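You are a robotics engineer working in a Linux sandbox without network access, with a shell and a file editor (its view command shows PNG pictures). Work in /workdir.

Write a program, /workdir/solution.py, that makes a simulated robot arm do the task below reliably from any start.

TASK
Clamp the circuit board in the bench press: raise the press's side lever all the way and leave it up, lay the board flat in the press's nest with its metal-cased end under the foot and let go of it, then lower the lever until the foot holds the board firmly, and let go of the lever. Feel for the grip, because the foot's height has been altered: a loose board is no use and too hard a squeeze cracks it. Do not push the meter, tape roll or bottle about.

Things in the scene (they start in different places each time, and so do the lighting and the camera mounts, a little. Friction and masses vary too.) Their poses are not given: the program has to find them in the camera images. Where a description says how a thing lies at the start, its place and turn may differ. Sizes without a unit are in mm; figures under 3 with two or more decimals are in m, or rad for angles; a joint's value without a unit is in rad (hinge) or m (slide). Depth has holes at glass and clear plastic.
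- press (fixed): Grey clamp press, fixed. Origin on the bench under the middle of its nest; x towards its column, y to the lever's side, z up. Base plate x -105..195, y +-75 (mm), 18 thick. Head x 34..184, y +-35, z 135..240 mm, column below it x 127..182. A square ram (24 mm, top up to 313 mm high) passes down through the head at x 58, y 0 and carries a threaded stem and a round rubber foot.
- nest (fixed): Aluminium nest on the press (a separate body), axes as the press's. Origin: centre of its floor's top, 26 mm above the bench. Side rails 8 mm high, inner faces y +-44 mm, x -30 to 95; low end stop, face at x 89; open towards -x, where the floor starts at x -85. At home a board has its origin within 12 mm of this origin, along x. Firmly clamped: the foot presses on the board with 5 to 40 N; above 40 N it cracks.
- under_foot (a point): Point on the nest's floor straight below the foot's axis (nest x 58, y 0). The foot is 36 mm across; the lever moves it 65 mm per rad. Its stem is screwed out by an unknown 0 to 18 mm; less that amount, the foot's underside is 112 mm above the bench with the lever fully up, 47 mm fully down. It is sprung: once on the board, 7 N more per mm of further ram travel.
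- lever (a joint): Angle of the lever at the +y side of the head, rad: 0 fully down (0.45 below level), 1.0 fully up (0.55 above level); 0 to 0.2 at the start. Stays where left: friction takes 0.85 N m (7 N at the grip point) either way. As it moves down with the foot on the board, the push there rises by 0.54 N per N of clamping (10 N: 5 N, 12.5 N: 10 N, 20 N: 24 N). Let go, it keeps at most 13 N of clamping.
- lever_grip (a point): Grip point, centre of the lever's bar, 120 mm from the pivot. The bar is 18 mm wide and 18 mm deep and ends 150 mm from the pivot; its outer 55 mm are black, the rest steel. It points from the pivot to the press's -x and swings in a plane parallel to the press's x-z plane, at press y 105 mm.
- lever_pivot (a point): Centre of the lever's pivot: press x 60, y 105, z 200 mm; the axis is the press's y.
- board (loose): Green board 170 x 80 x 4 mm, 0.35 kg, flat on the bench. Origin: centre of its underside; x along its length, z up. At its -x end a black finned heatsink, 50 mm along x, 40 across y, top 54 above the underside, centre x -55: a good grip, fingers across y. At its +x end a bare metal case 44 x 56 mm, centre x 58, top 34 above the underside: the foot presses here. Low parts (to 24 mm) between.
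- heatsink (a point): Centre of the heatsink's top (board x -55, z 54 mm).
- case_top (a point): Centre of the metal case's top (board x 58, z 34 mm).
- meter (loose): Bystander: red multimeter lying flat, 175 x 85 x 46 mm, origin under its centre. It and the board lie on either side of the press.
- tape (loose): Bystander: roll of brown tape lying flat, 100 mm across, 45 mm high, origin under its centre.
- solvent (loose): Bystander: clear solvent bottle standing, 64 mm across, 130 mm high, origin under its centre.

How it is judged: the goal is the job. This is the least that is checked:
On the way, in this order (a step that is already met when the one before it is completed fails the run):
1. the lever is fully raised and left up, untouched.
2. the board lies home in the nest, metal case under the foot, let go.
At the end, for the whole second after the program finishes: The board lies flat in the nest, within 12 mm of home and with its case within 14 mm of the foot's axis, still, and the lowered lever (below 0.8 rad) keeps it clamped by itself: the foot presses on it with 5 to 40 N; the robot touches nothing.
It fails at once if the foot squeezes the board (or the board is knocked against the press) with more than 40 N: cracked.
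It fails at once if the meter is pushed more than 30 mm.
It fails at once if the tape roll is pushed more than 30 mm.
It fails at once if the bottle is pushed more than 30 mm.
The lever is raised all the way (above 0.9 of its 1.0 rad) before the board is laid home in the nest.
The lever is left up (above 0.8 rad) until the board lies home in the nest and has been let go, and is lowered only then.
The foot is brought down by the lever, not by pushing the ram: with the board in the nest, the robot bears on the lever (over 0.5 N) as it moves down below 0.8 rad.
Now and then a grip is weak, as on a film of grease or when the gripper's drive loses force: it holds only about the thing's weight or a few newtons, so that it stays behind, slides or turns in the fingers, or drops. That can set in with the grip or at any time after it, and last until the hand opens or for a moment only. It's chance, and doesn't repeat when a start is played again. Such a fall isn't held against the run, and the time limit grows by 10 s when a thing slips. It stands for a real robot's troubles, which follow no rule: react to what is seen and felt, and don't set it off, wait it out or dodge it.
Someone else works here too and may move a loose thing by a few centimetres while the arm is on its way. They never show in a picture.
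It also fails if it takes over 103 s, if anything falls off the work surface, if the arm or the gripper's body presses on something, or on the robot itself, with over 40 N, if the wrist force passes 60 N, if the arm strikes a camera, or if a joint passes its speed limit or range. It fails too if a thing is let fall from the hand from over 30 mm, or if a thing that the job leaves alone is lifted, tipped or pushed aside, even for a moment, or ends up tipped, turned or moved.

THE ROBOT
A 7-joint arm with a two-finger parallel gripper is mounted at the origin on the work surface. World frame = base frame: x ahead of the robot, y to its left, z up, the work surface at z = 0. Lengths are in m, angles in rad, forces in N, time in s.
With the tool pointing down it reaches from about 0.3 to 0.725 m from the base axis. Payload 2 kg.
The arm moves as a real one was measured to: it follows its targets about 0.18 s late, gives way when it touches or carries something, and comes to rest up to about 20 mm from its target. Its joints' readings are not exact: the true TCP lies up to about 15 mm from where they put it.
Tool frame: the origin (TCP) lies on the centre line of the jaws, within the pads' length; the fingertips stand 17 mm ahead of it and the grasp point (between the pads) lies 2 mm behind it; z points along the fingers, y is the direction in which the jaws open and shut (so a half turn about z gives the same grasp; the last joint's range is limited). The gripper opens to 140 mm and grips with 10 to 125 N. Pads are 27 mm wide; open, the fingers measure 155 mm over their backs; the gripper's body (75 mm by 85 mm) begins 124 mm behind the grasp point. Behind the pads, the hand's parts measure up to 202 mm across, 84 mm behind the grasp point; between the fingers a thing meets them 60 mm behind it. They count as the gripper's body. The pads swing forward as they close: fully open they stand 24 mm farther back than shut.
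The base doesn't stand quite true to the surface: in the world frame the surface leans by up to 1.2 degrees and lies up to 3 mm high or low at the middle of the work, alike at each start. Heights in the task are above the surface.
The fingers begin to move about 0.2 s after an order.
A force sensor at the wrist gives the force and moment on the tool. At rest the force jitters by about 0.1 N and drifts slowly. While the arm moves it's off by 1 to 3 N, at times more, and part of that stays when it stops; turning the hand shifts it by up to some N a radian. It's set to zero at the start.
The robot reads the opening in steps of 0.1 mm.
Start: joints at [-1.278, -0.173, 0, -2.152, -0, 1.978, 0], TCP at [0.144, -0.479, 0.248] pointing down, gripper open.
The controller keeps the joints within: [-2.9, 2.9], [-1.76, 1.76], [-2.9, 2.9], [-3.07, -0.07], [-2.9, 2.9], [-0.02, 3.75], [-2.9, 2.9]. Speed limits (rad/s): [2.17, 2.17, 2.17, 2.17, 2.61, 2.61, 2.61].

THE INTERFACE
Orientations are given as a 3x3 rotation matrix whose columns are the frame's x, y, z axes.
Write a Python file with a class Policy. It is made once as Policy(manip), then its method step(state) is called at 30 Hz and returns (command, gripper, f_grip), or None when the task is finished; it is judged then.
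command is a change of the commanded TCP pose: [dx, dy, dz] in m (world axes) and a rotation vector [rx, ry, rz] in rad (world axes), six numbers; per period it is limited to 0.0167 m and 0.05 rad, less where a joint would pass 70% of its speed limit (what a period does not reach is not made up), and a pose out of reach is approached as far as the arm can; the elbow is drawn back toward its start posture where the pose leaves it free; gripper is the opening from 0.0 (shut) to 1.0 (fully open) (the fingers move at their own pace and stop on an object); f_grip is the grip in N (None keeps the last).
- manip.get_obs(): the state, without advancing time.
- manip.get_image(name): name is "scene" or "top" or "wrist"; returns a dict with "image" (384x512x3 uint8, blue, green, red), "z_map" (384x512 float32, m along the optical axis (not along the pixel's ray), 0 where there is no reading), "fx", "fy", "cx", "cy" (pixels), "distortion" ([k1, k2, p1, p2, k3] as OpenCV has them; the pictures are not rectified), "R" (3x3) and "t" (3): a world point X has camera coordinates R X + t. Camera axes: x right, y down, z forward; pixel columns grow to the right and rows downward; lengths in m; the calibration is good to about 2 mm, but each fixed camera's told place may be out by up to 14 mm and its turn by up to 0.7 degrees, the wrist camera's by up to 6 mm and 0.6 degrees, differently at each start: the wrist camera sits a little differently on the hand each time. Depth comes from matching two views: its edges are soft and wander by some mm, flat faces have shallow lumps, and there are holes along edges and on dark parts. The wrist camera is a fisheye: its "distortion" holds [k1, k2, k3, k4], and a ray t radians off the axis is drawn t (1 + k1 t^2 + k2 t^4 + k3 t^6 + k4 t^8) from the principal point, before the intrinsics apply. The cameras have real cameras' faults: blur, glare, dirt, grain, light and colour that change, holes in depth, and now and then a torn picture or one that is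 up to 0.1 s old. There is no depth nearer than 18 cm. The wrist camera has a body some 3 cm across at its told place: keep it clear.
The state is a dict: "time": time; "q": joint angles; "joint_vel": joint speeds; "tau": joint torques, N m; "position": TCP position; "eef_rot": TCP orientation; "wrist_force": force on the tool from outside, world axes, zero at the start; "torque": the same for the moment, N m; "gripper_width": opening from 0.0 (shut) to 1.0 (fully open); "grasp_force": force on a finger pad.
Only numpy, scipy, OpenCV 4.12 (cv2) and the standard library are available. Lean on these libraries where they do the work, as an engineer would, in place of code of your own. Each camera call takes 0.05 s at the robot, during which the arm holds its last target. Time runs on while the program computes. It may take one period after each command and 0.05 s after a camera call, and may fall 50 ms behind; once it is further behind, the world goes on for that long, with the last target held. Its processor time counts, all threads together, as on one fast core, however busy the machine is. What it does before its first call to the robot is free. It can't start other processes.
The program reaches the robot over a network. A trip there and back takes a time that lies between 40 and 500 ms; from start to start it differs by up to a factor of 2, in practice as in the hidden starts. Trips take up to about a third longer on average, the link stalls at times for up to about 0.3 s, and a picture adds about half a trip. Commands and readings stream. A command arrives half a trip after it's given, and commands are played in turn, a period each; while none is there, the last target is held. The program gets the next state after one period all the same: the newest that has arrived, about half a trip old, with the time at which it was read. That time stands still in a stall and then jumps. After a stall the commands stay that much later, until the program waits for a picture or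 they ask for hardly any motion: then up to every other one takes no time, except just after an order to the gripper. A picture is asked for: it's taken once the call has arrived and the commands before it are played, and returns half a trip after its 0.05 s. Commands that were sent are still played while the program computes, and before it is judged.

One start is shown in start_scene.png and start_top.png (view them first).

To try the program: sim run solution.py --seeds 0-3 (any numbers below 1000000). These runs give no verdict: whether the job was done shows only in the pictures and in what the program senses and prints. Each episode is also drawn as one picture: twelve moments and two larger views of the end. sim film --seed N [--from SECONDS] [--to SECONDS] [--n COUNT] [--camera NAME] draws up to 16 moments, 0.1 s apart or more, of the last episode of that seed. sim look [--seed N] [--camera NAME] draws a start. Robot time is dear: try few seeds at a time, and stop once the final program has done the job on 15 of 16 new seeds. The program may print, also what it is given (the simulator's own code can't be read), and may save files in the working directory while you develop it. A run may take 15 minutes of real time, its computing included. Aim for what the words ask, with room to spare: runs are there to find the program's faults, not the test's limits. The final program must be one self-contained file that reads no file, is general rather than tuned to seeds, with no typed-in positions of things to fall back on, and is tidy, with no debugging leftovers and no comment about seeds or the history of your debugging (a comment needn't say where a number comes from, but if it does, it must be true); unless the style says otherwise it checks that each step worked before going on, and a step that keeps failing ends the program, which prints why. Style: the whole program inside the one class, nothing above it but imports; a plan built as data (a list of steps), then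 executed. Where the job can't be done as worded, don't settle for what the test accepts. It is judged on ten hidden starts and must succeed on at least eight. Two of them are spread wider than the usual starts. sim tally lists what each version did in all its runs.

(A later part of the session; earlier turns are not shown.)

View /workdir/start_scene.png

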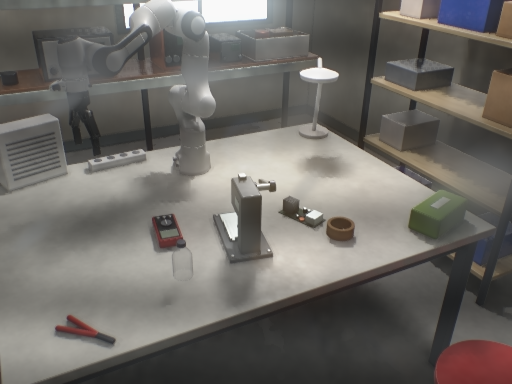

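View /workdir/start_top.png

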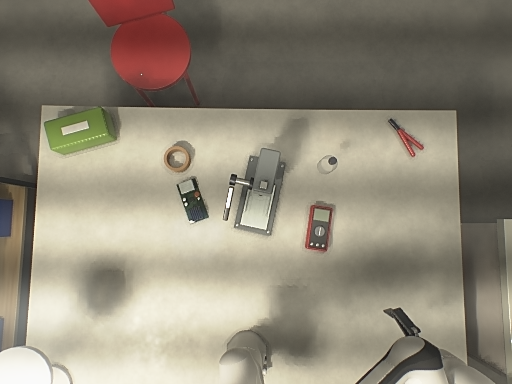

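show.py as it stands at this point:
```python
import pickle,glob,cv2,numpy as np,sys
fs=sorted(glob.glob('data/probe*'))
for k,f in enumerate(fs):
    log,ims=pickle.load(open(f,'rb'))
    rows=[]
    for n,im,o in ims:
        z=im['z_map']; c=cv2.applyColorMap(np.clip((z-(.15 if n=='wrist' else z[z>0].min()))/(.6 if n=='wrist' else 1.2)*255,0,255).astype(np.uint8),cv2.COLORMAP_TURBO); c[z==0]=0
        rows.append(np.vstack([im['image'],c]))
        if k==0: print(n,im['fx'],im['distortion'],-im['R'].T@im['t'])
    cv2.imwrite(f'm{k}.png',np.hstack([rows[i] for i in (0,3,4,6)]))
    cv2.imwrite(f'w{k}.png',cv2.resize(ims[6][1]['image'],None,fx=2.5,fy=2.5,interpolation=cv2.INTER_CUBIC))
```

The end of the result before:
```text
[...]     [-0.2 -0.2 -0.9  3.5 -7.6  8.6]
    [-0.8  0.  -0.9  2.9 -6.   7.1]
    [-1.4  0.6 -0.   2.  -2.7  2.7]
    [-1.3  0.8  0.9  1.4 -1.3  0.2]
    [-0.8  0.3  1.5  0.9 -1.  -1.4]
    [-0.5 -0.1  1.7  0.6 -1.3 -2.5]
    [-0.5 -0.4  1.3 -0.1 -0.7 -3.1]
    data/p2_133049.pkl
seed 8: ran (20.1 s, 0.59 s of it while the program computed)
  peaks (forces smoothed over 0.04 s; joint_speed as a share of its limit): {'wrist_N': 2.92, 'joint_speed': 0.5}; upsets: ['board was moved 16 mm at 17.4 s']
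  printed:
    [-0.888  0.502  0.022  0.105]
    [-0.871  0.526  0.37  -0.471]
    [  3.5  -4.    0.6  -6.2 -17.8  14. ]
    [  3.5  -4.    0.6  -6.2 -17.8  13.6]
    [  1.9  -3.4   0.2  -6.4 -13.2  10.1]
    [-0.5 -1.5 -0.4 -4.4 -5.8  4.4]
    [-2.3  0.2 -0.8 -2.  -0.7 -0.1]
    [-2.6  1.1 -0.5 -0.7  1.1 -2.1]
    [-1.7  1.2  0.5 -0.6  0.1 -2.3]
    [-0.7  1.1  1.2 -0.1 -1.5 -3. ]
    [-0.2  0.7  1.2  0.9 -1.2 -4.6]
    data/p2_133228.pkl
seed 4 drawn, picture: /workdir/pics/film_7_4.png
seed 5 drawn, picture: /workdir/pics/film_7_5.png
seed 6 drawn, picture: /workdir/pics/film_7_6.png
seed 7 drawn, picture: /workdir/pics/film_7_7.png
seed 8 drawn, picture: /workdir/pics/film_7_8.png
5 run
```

```bash
cd /workdir; cat > show.py <<'E'
import pickle,glob,cv2,numpy as np,sys
fs=sorted(glob.glob('data/p2*'))
R=[];D=[]
for k,f in enumerate(fs):
    log,ims,res=pickle.load(open(f,'rb'))
    rows=[];d=[]
    for n,im,o in [ims[i] for i in (1,2,5,6)]:
        z=im['z_map']; c=cv2.applyColorMap(np.clip((z-.15)/.35*255,0,255).astype(np.uint8),cv2.COLORMAP_TURBO); c[z==0]=0
        rows.append(cv2.resize(im['image'][90:300,130:390],None,fx=2,fy=2,interpolation=cv2.INTER_CUBIC)); d.append(cv2.resize(c[90:300,130:390],None,fx=2,fy=2))
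    R.append(np.hstack(rows)); D.append(np.hstack(d))
cv2.imwrite('m0.png',np.vstack(R[:4]));cv2.imwrite('m1.png',np.vstack(D[:4]))
E
python3 show.py
```

View /workdir/m0.png

View /workdir/m1.png

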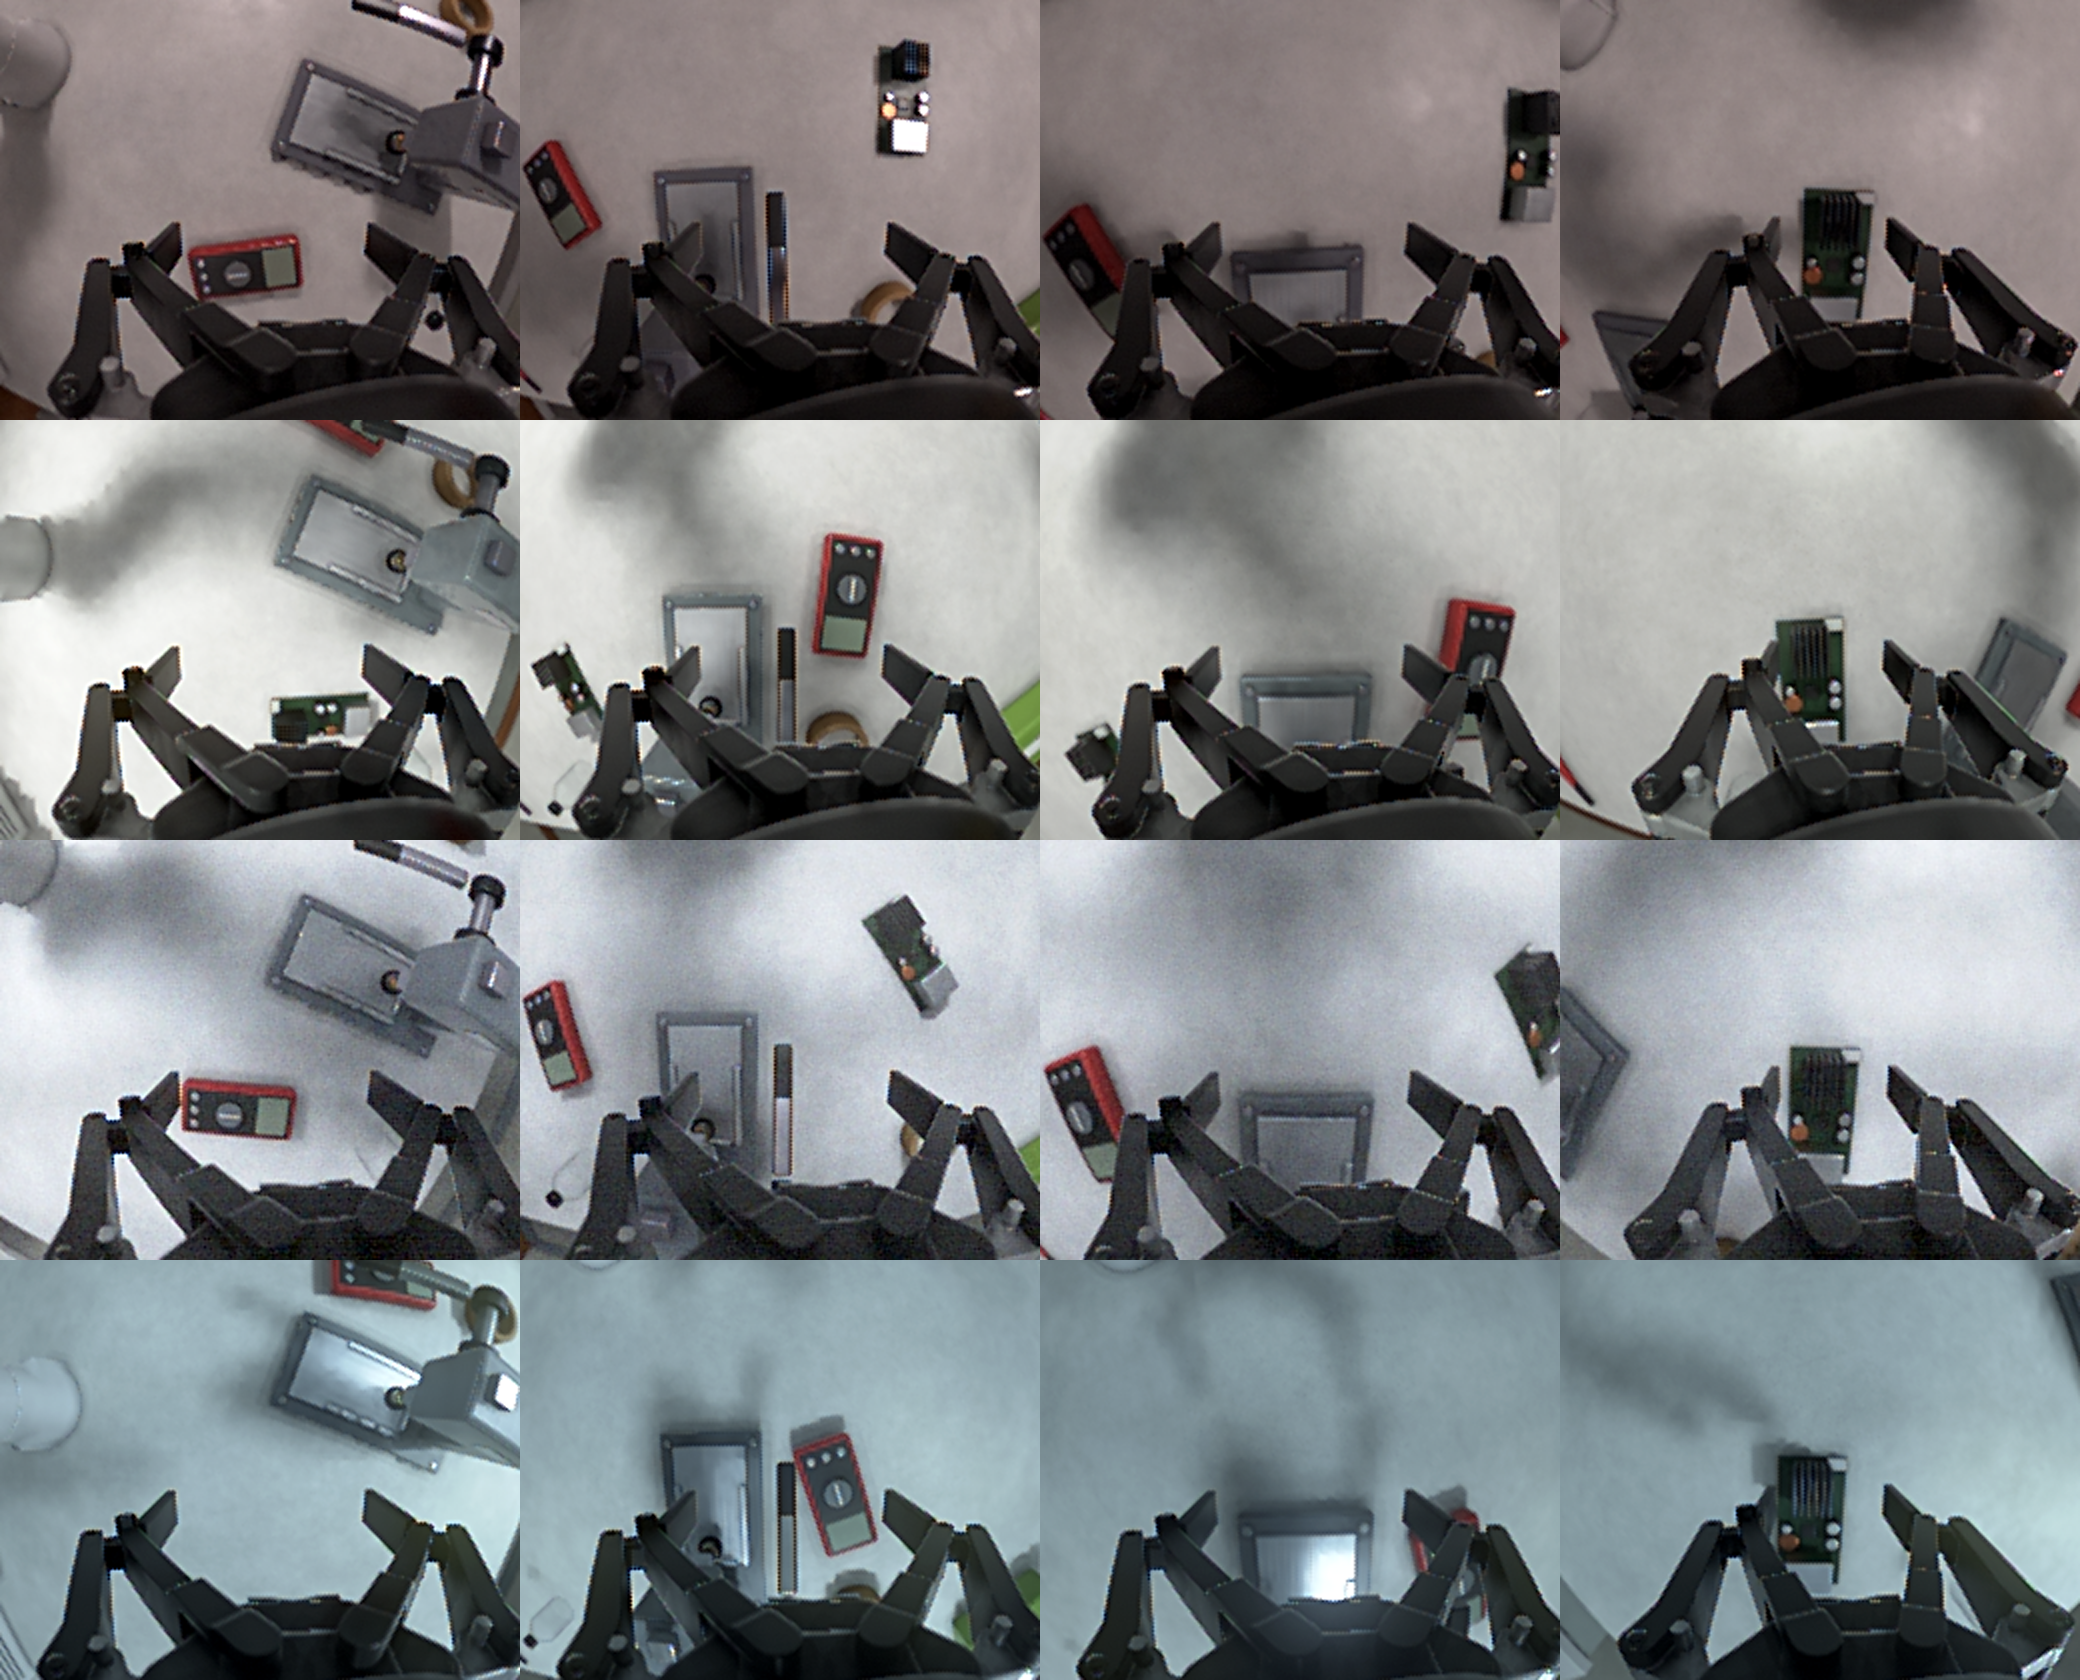

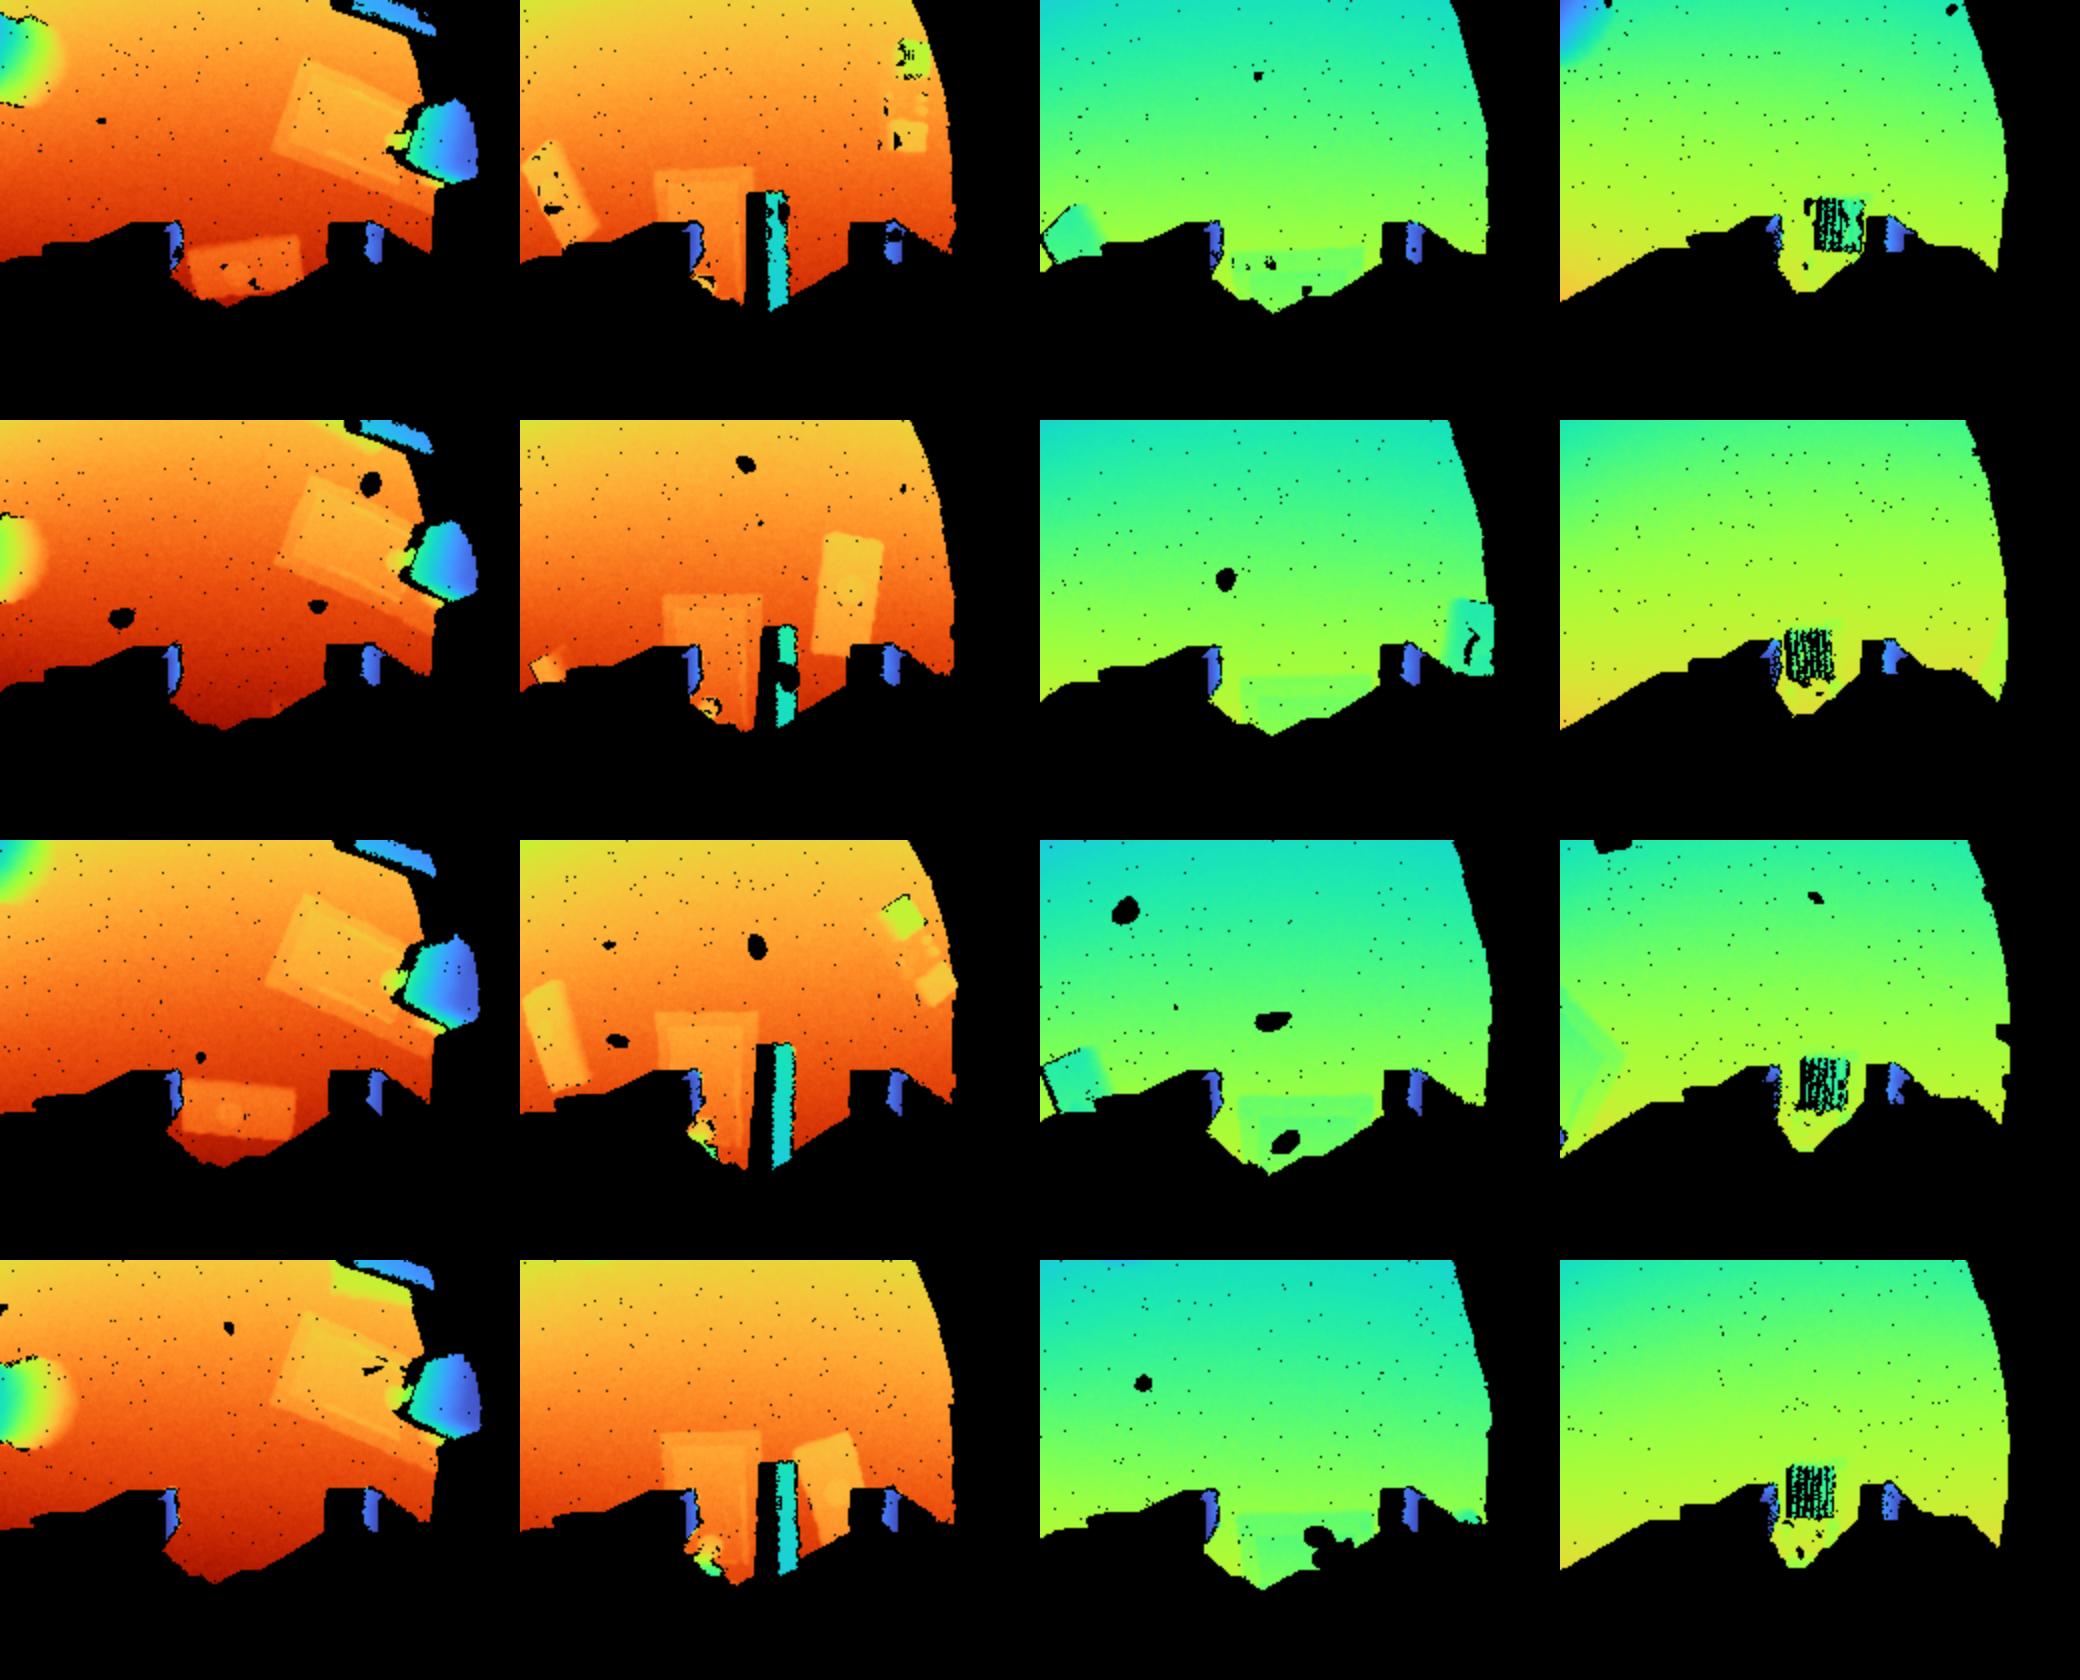

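```bash
cd /workdir; cat > show3.py <<'E'
import pickle,glob,cv2,numpy as np,sys
from scipy.spatial.transform import Rotation as Ro
fs=sorted(glob.glob('data/p2*'))
def cloud(im):
    K=np.array([[im['fx'],0,im['cx']],[0,im['fy'],im['cy']],[0,0,1]])
    v,u=np.nonzero(im['z_map']); uv=np.c_[u,v].astype(float)
    r=np.c_[cv2.fisheye.undistortPoints(uv[:,None],K,im['distortion'])[:,0],np.ones(len(uv))]
    return (r*im['z_map'][v,u][:,None]-im['t'])@im['R'],K
out=[]
for f in fs:
    log,ims,res=pickle.load(open(f,'rb'))
    row=[]
    for i,o_ in ((1,0),(2,0),(5,0),(6,1)):
        n,im,o=ims[i]; P,K=cloud(im); x,y,a=res[o_]
        m=(abs(P[:,2])<.03)&(np.hypot(P[:,0]-x,P[:,1]-y)<.3)
        for k in range(5):
            A=np.c_[P[:,:2]-[x,y],np.ones(len(P))]; c=np.linalg.lstsq(A[m],P[m,2])[0]; h=P[:,2]-A@c; m=(np.hypot(P[:,0]-x,P[:,1]-y)<.3)&(abs(h)<.012/(k+1))
        T=(P-o['position'])@o['eef_rot']; 
        pads=[T[(abs(T[:,2])<.04)&(abs(T[:,0])<.04)&(s*T[:,1]>.02)&(s*T[:,1]<.1)] for s in (1,-1)]
        print(i,c.round(4),h[m].std().round(4),o['gripper_width'].__round__(2),[(len(p),(np.percentile(p,[3,50,97],axis=0).T*1e3).round(1).tolist()) for p in pads if len(p)] if i in (2,6) else '')
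        Q=(P-[x,y,0])@Ro.from_euler('z',a).as_matrix()
        I=np.zeros((480,400,3),np.uint8); C=cv2.applyColorMap(np.clip((h+.005)/.06*255,0,255).astype(np.uint8),cv2.COLORMAP_TURBO)[:,0]
        for q,cc in zip(Q,C):
            if abs(q[0])<.14 and abs(q[1])<.13: cv2.circle(I,(int(200-q[1]*1600),int(240-q[0]*1600)),2,cc.tolist(),-1)
        row.append(I)
    out.append(np.hstack(row))
cv2.imwrite('m0.png',np.vstack(out[:3]))
log,ims,res=pickle.load(open(fs[1],'rb'))
cv2.imwrite('m1.png',np.hstack([cv2.resize(ims[1][1]['image'][90:210,250:400],None,fx=6,fy=6,interpolation=cv2.INTER_CUBIC),cv2.resize(ims[6][1]['image'][160:280,200:330],None,fx=6,fy=6,interpolation=cv2.INTER_CUBIC)]))
E
python3 show3.py
```

View /workdir/m0.png

View /workdir/m1.png

```text
1 [-0.0023 -0.0043  0.008 ] 0.0012 1.0 
2 [0.004  0.0054 0.0106] 0.0012 1.0 [(111, [[-18.7, -9.0, 6.5], [66.7, 67.8, 71.9], [-36.0, -26.0, -3.9]]), (112, [[-17.6, -2.3, 7.0], [-76.8, -72.5, -71.2], [-34.4, -21.0, -7.6]])]
5 [0.0027 0.0073 0.0102] 0.001 1.0 
6 [0.0039 0.02   0.0159] 0.001 0.6 [(56, [[-19.0, -18.3, 6.9], [39.5, 40.9, 45.1], [-30.4, -14.5, 18.4]]), (147, [[-17.9, -11.2, 3.1], [-52.9, -44.0, -43.4], [-34.2, -13.7, 10.0]])]
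1 [-0.0001 -0.0044  0.0053] 0.0012 1.0 
2 [0.009  0.0058 0.0081] 0.0012 1.0 [(116, [[-15.0, -3.7, 10.4], [68.9, 69.8, 73.4], [-37.0, -23.4, -1.2]]), (153, [[-15.8, -4.7, 8.0], [-73.8, -70.9, -69.9], [-34.2, -21.6, -6.6]])]
5 [0.0071 0.0081 0.0087] 0.001 1.0 
6 [ 0.001  -0.0042  0.0034] 0.0011 0.6 [(73, [[-15.2, -13.9, 7.3], [40.8, 42.2, 47.0], [-35.3, -14.0, 21.1]]), (126, [[-15.6, -9.3, 6.6], [-48.2, -42.9, -42.0], [-30.5, -9.8, 10.2]])]
1 [-0.004  -0.0096  0.0116] 0.0012 1.0 
2 [0.0081 0.0002 0.0166] 0.0012 1.0 [(99, [[-13.4, -3.9, 11.1], [66.8, 67.7, 74.4], [-35.8, -27.2, 0.6]]), (137, [[-13.6, -1.0, 11.2], [-77.4, -72.0, -71.2], [-38.1, -26.8, -14.7]])]
5 [0.005  0.0011 0.016 ] 0.001 1.0 
6 [0.008  0.0167 0.0216] 0.001 0.6 [(49, [[-14.0, -13.1, 18.8], [39.3, 41.2, 45.6], [-34.2, -22.3, 13.7]]), (136, [[-13.8, -6.3, 10.0], [-50.1, -44.4, -43.6], [-35.3, -17.4, 2.6]])]
1 [ 0.0047 -0.005   0.0145] 0.0012 1.0 
2 [0.0127 0.0128 0.0163] 0.0012 1.0 [(112, [[-13.3, -1.5, 15.5], [69.5, 70.8, 76.2], [-37.7, -26.8, -9.0]]), (134, [[-13.2, -2.1, 9.9], [-72.6, -68.9, -68.0], [-37.0, -25.3, -12.1]])]
5 [0.0099 0.0154 0.0171] 0.001 1.0 
6 [-0.0019 -0.0091  0.01  ] 0.001 0.6 [(80, [[-13.7, -9.7, 12.6], [42.5, 43.7, 48.6], [-36.9, -18.6, 19.7]]), (126, [[-13.8, -6.6, 8.3], [-46.3, -40.8, -40.2], [-33.5, -15.8, 3.2]])]
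1 [ 0.0031 -0.0031  0.0105] 0.0012 1.0 
2 [0.0052 0.0126 0.0132] 0.0012 1.0 [(115, [[-12.7, -1.4, 13.6], [70.2, 71.7, 77.7], [-35.9, -24.6, -1.0]]), (140, [[-11.7, -0.7, 11.9], [-74.7, -69.2, -68.1], [-36.3, -26.0, -11.1]])]
5 [0.0026 0.0127 0.0134] 0.001 1.0 
6 [0.0117 0.0193 0.0177] 0.001 0.6 [(76, [[-13.6, -11.7, 16.2], [42.8, 43.9, 49.2], [-35.3, -17.5, 21.0]]), (134, [[-12.3, -4.6, 11.1], [-46.3, -41.8, -40.1], [-31.7, -16.3, 4.0]])]
```

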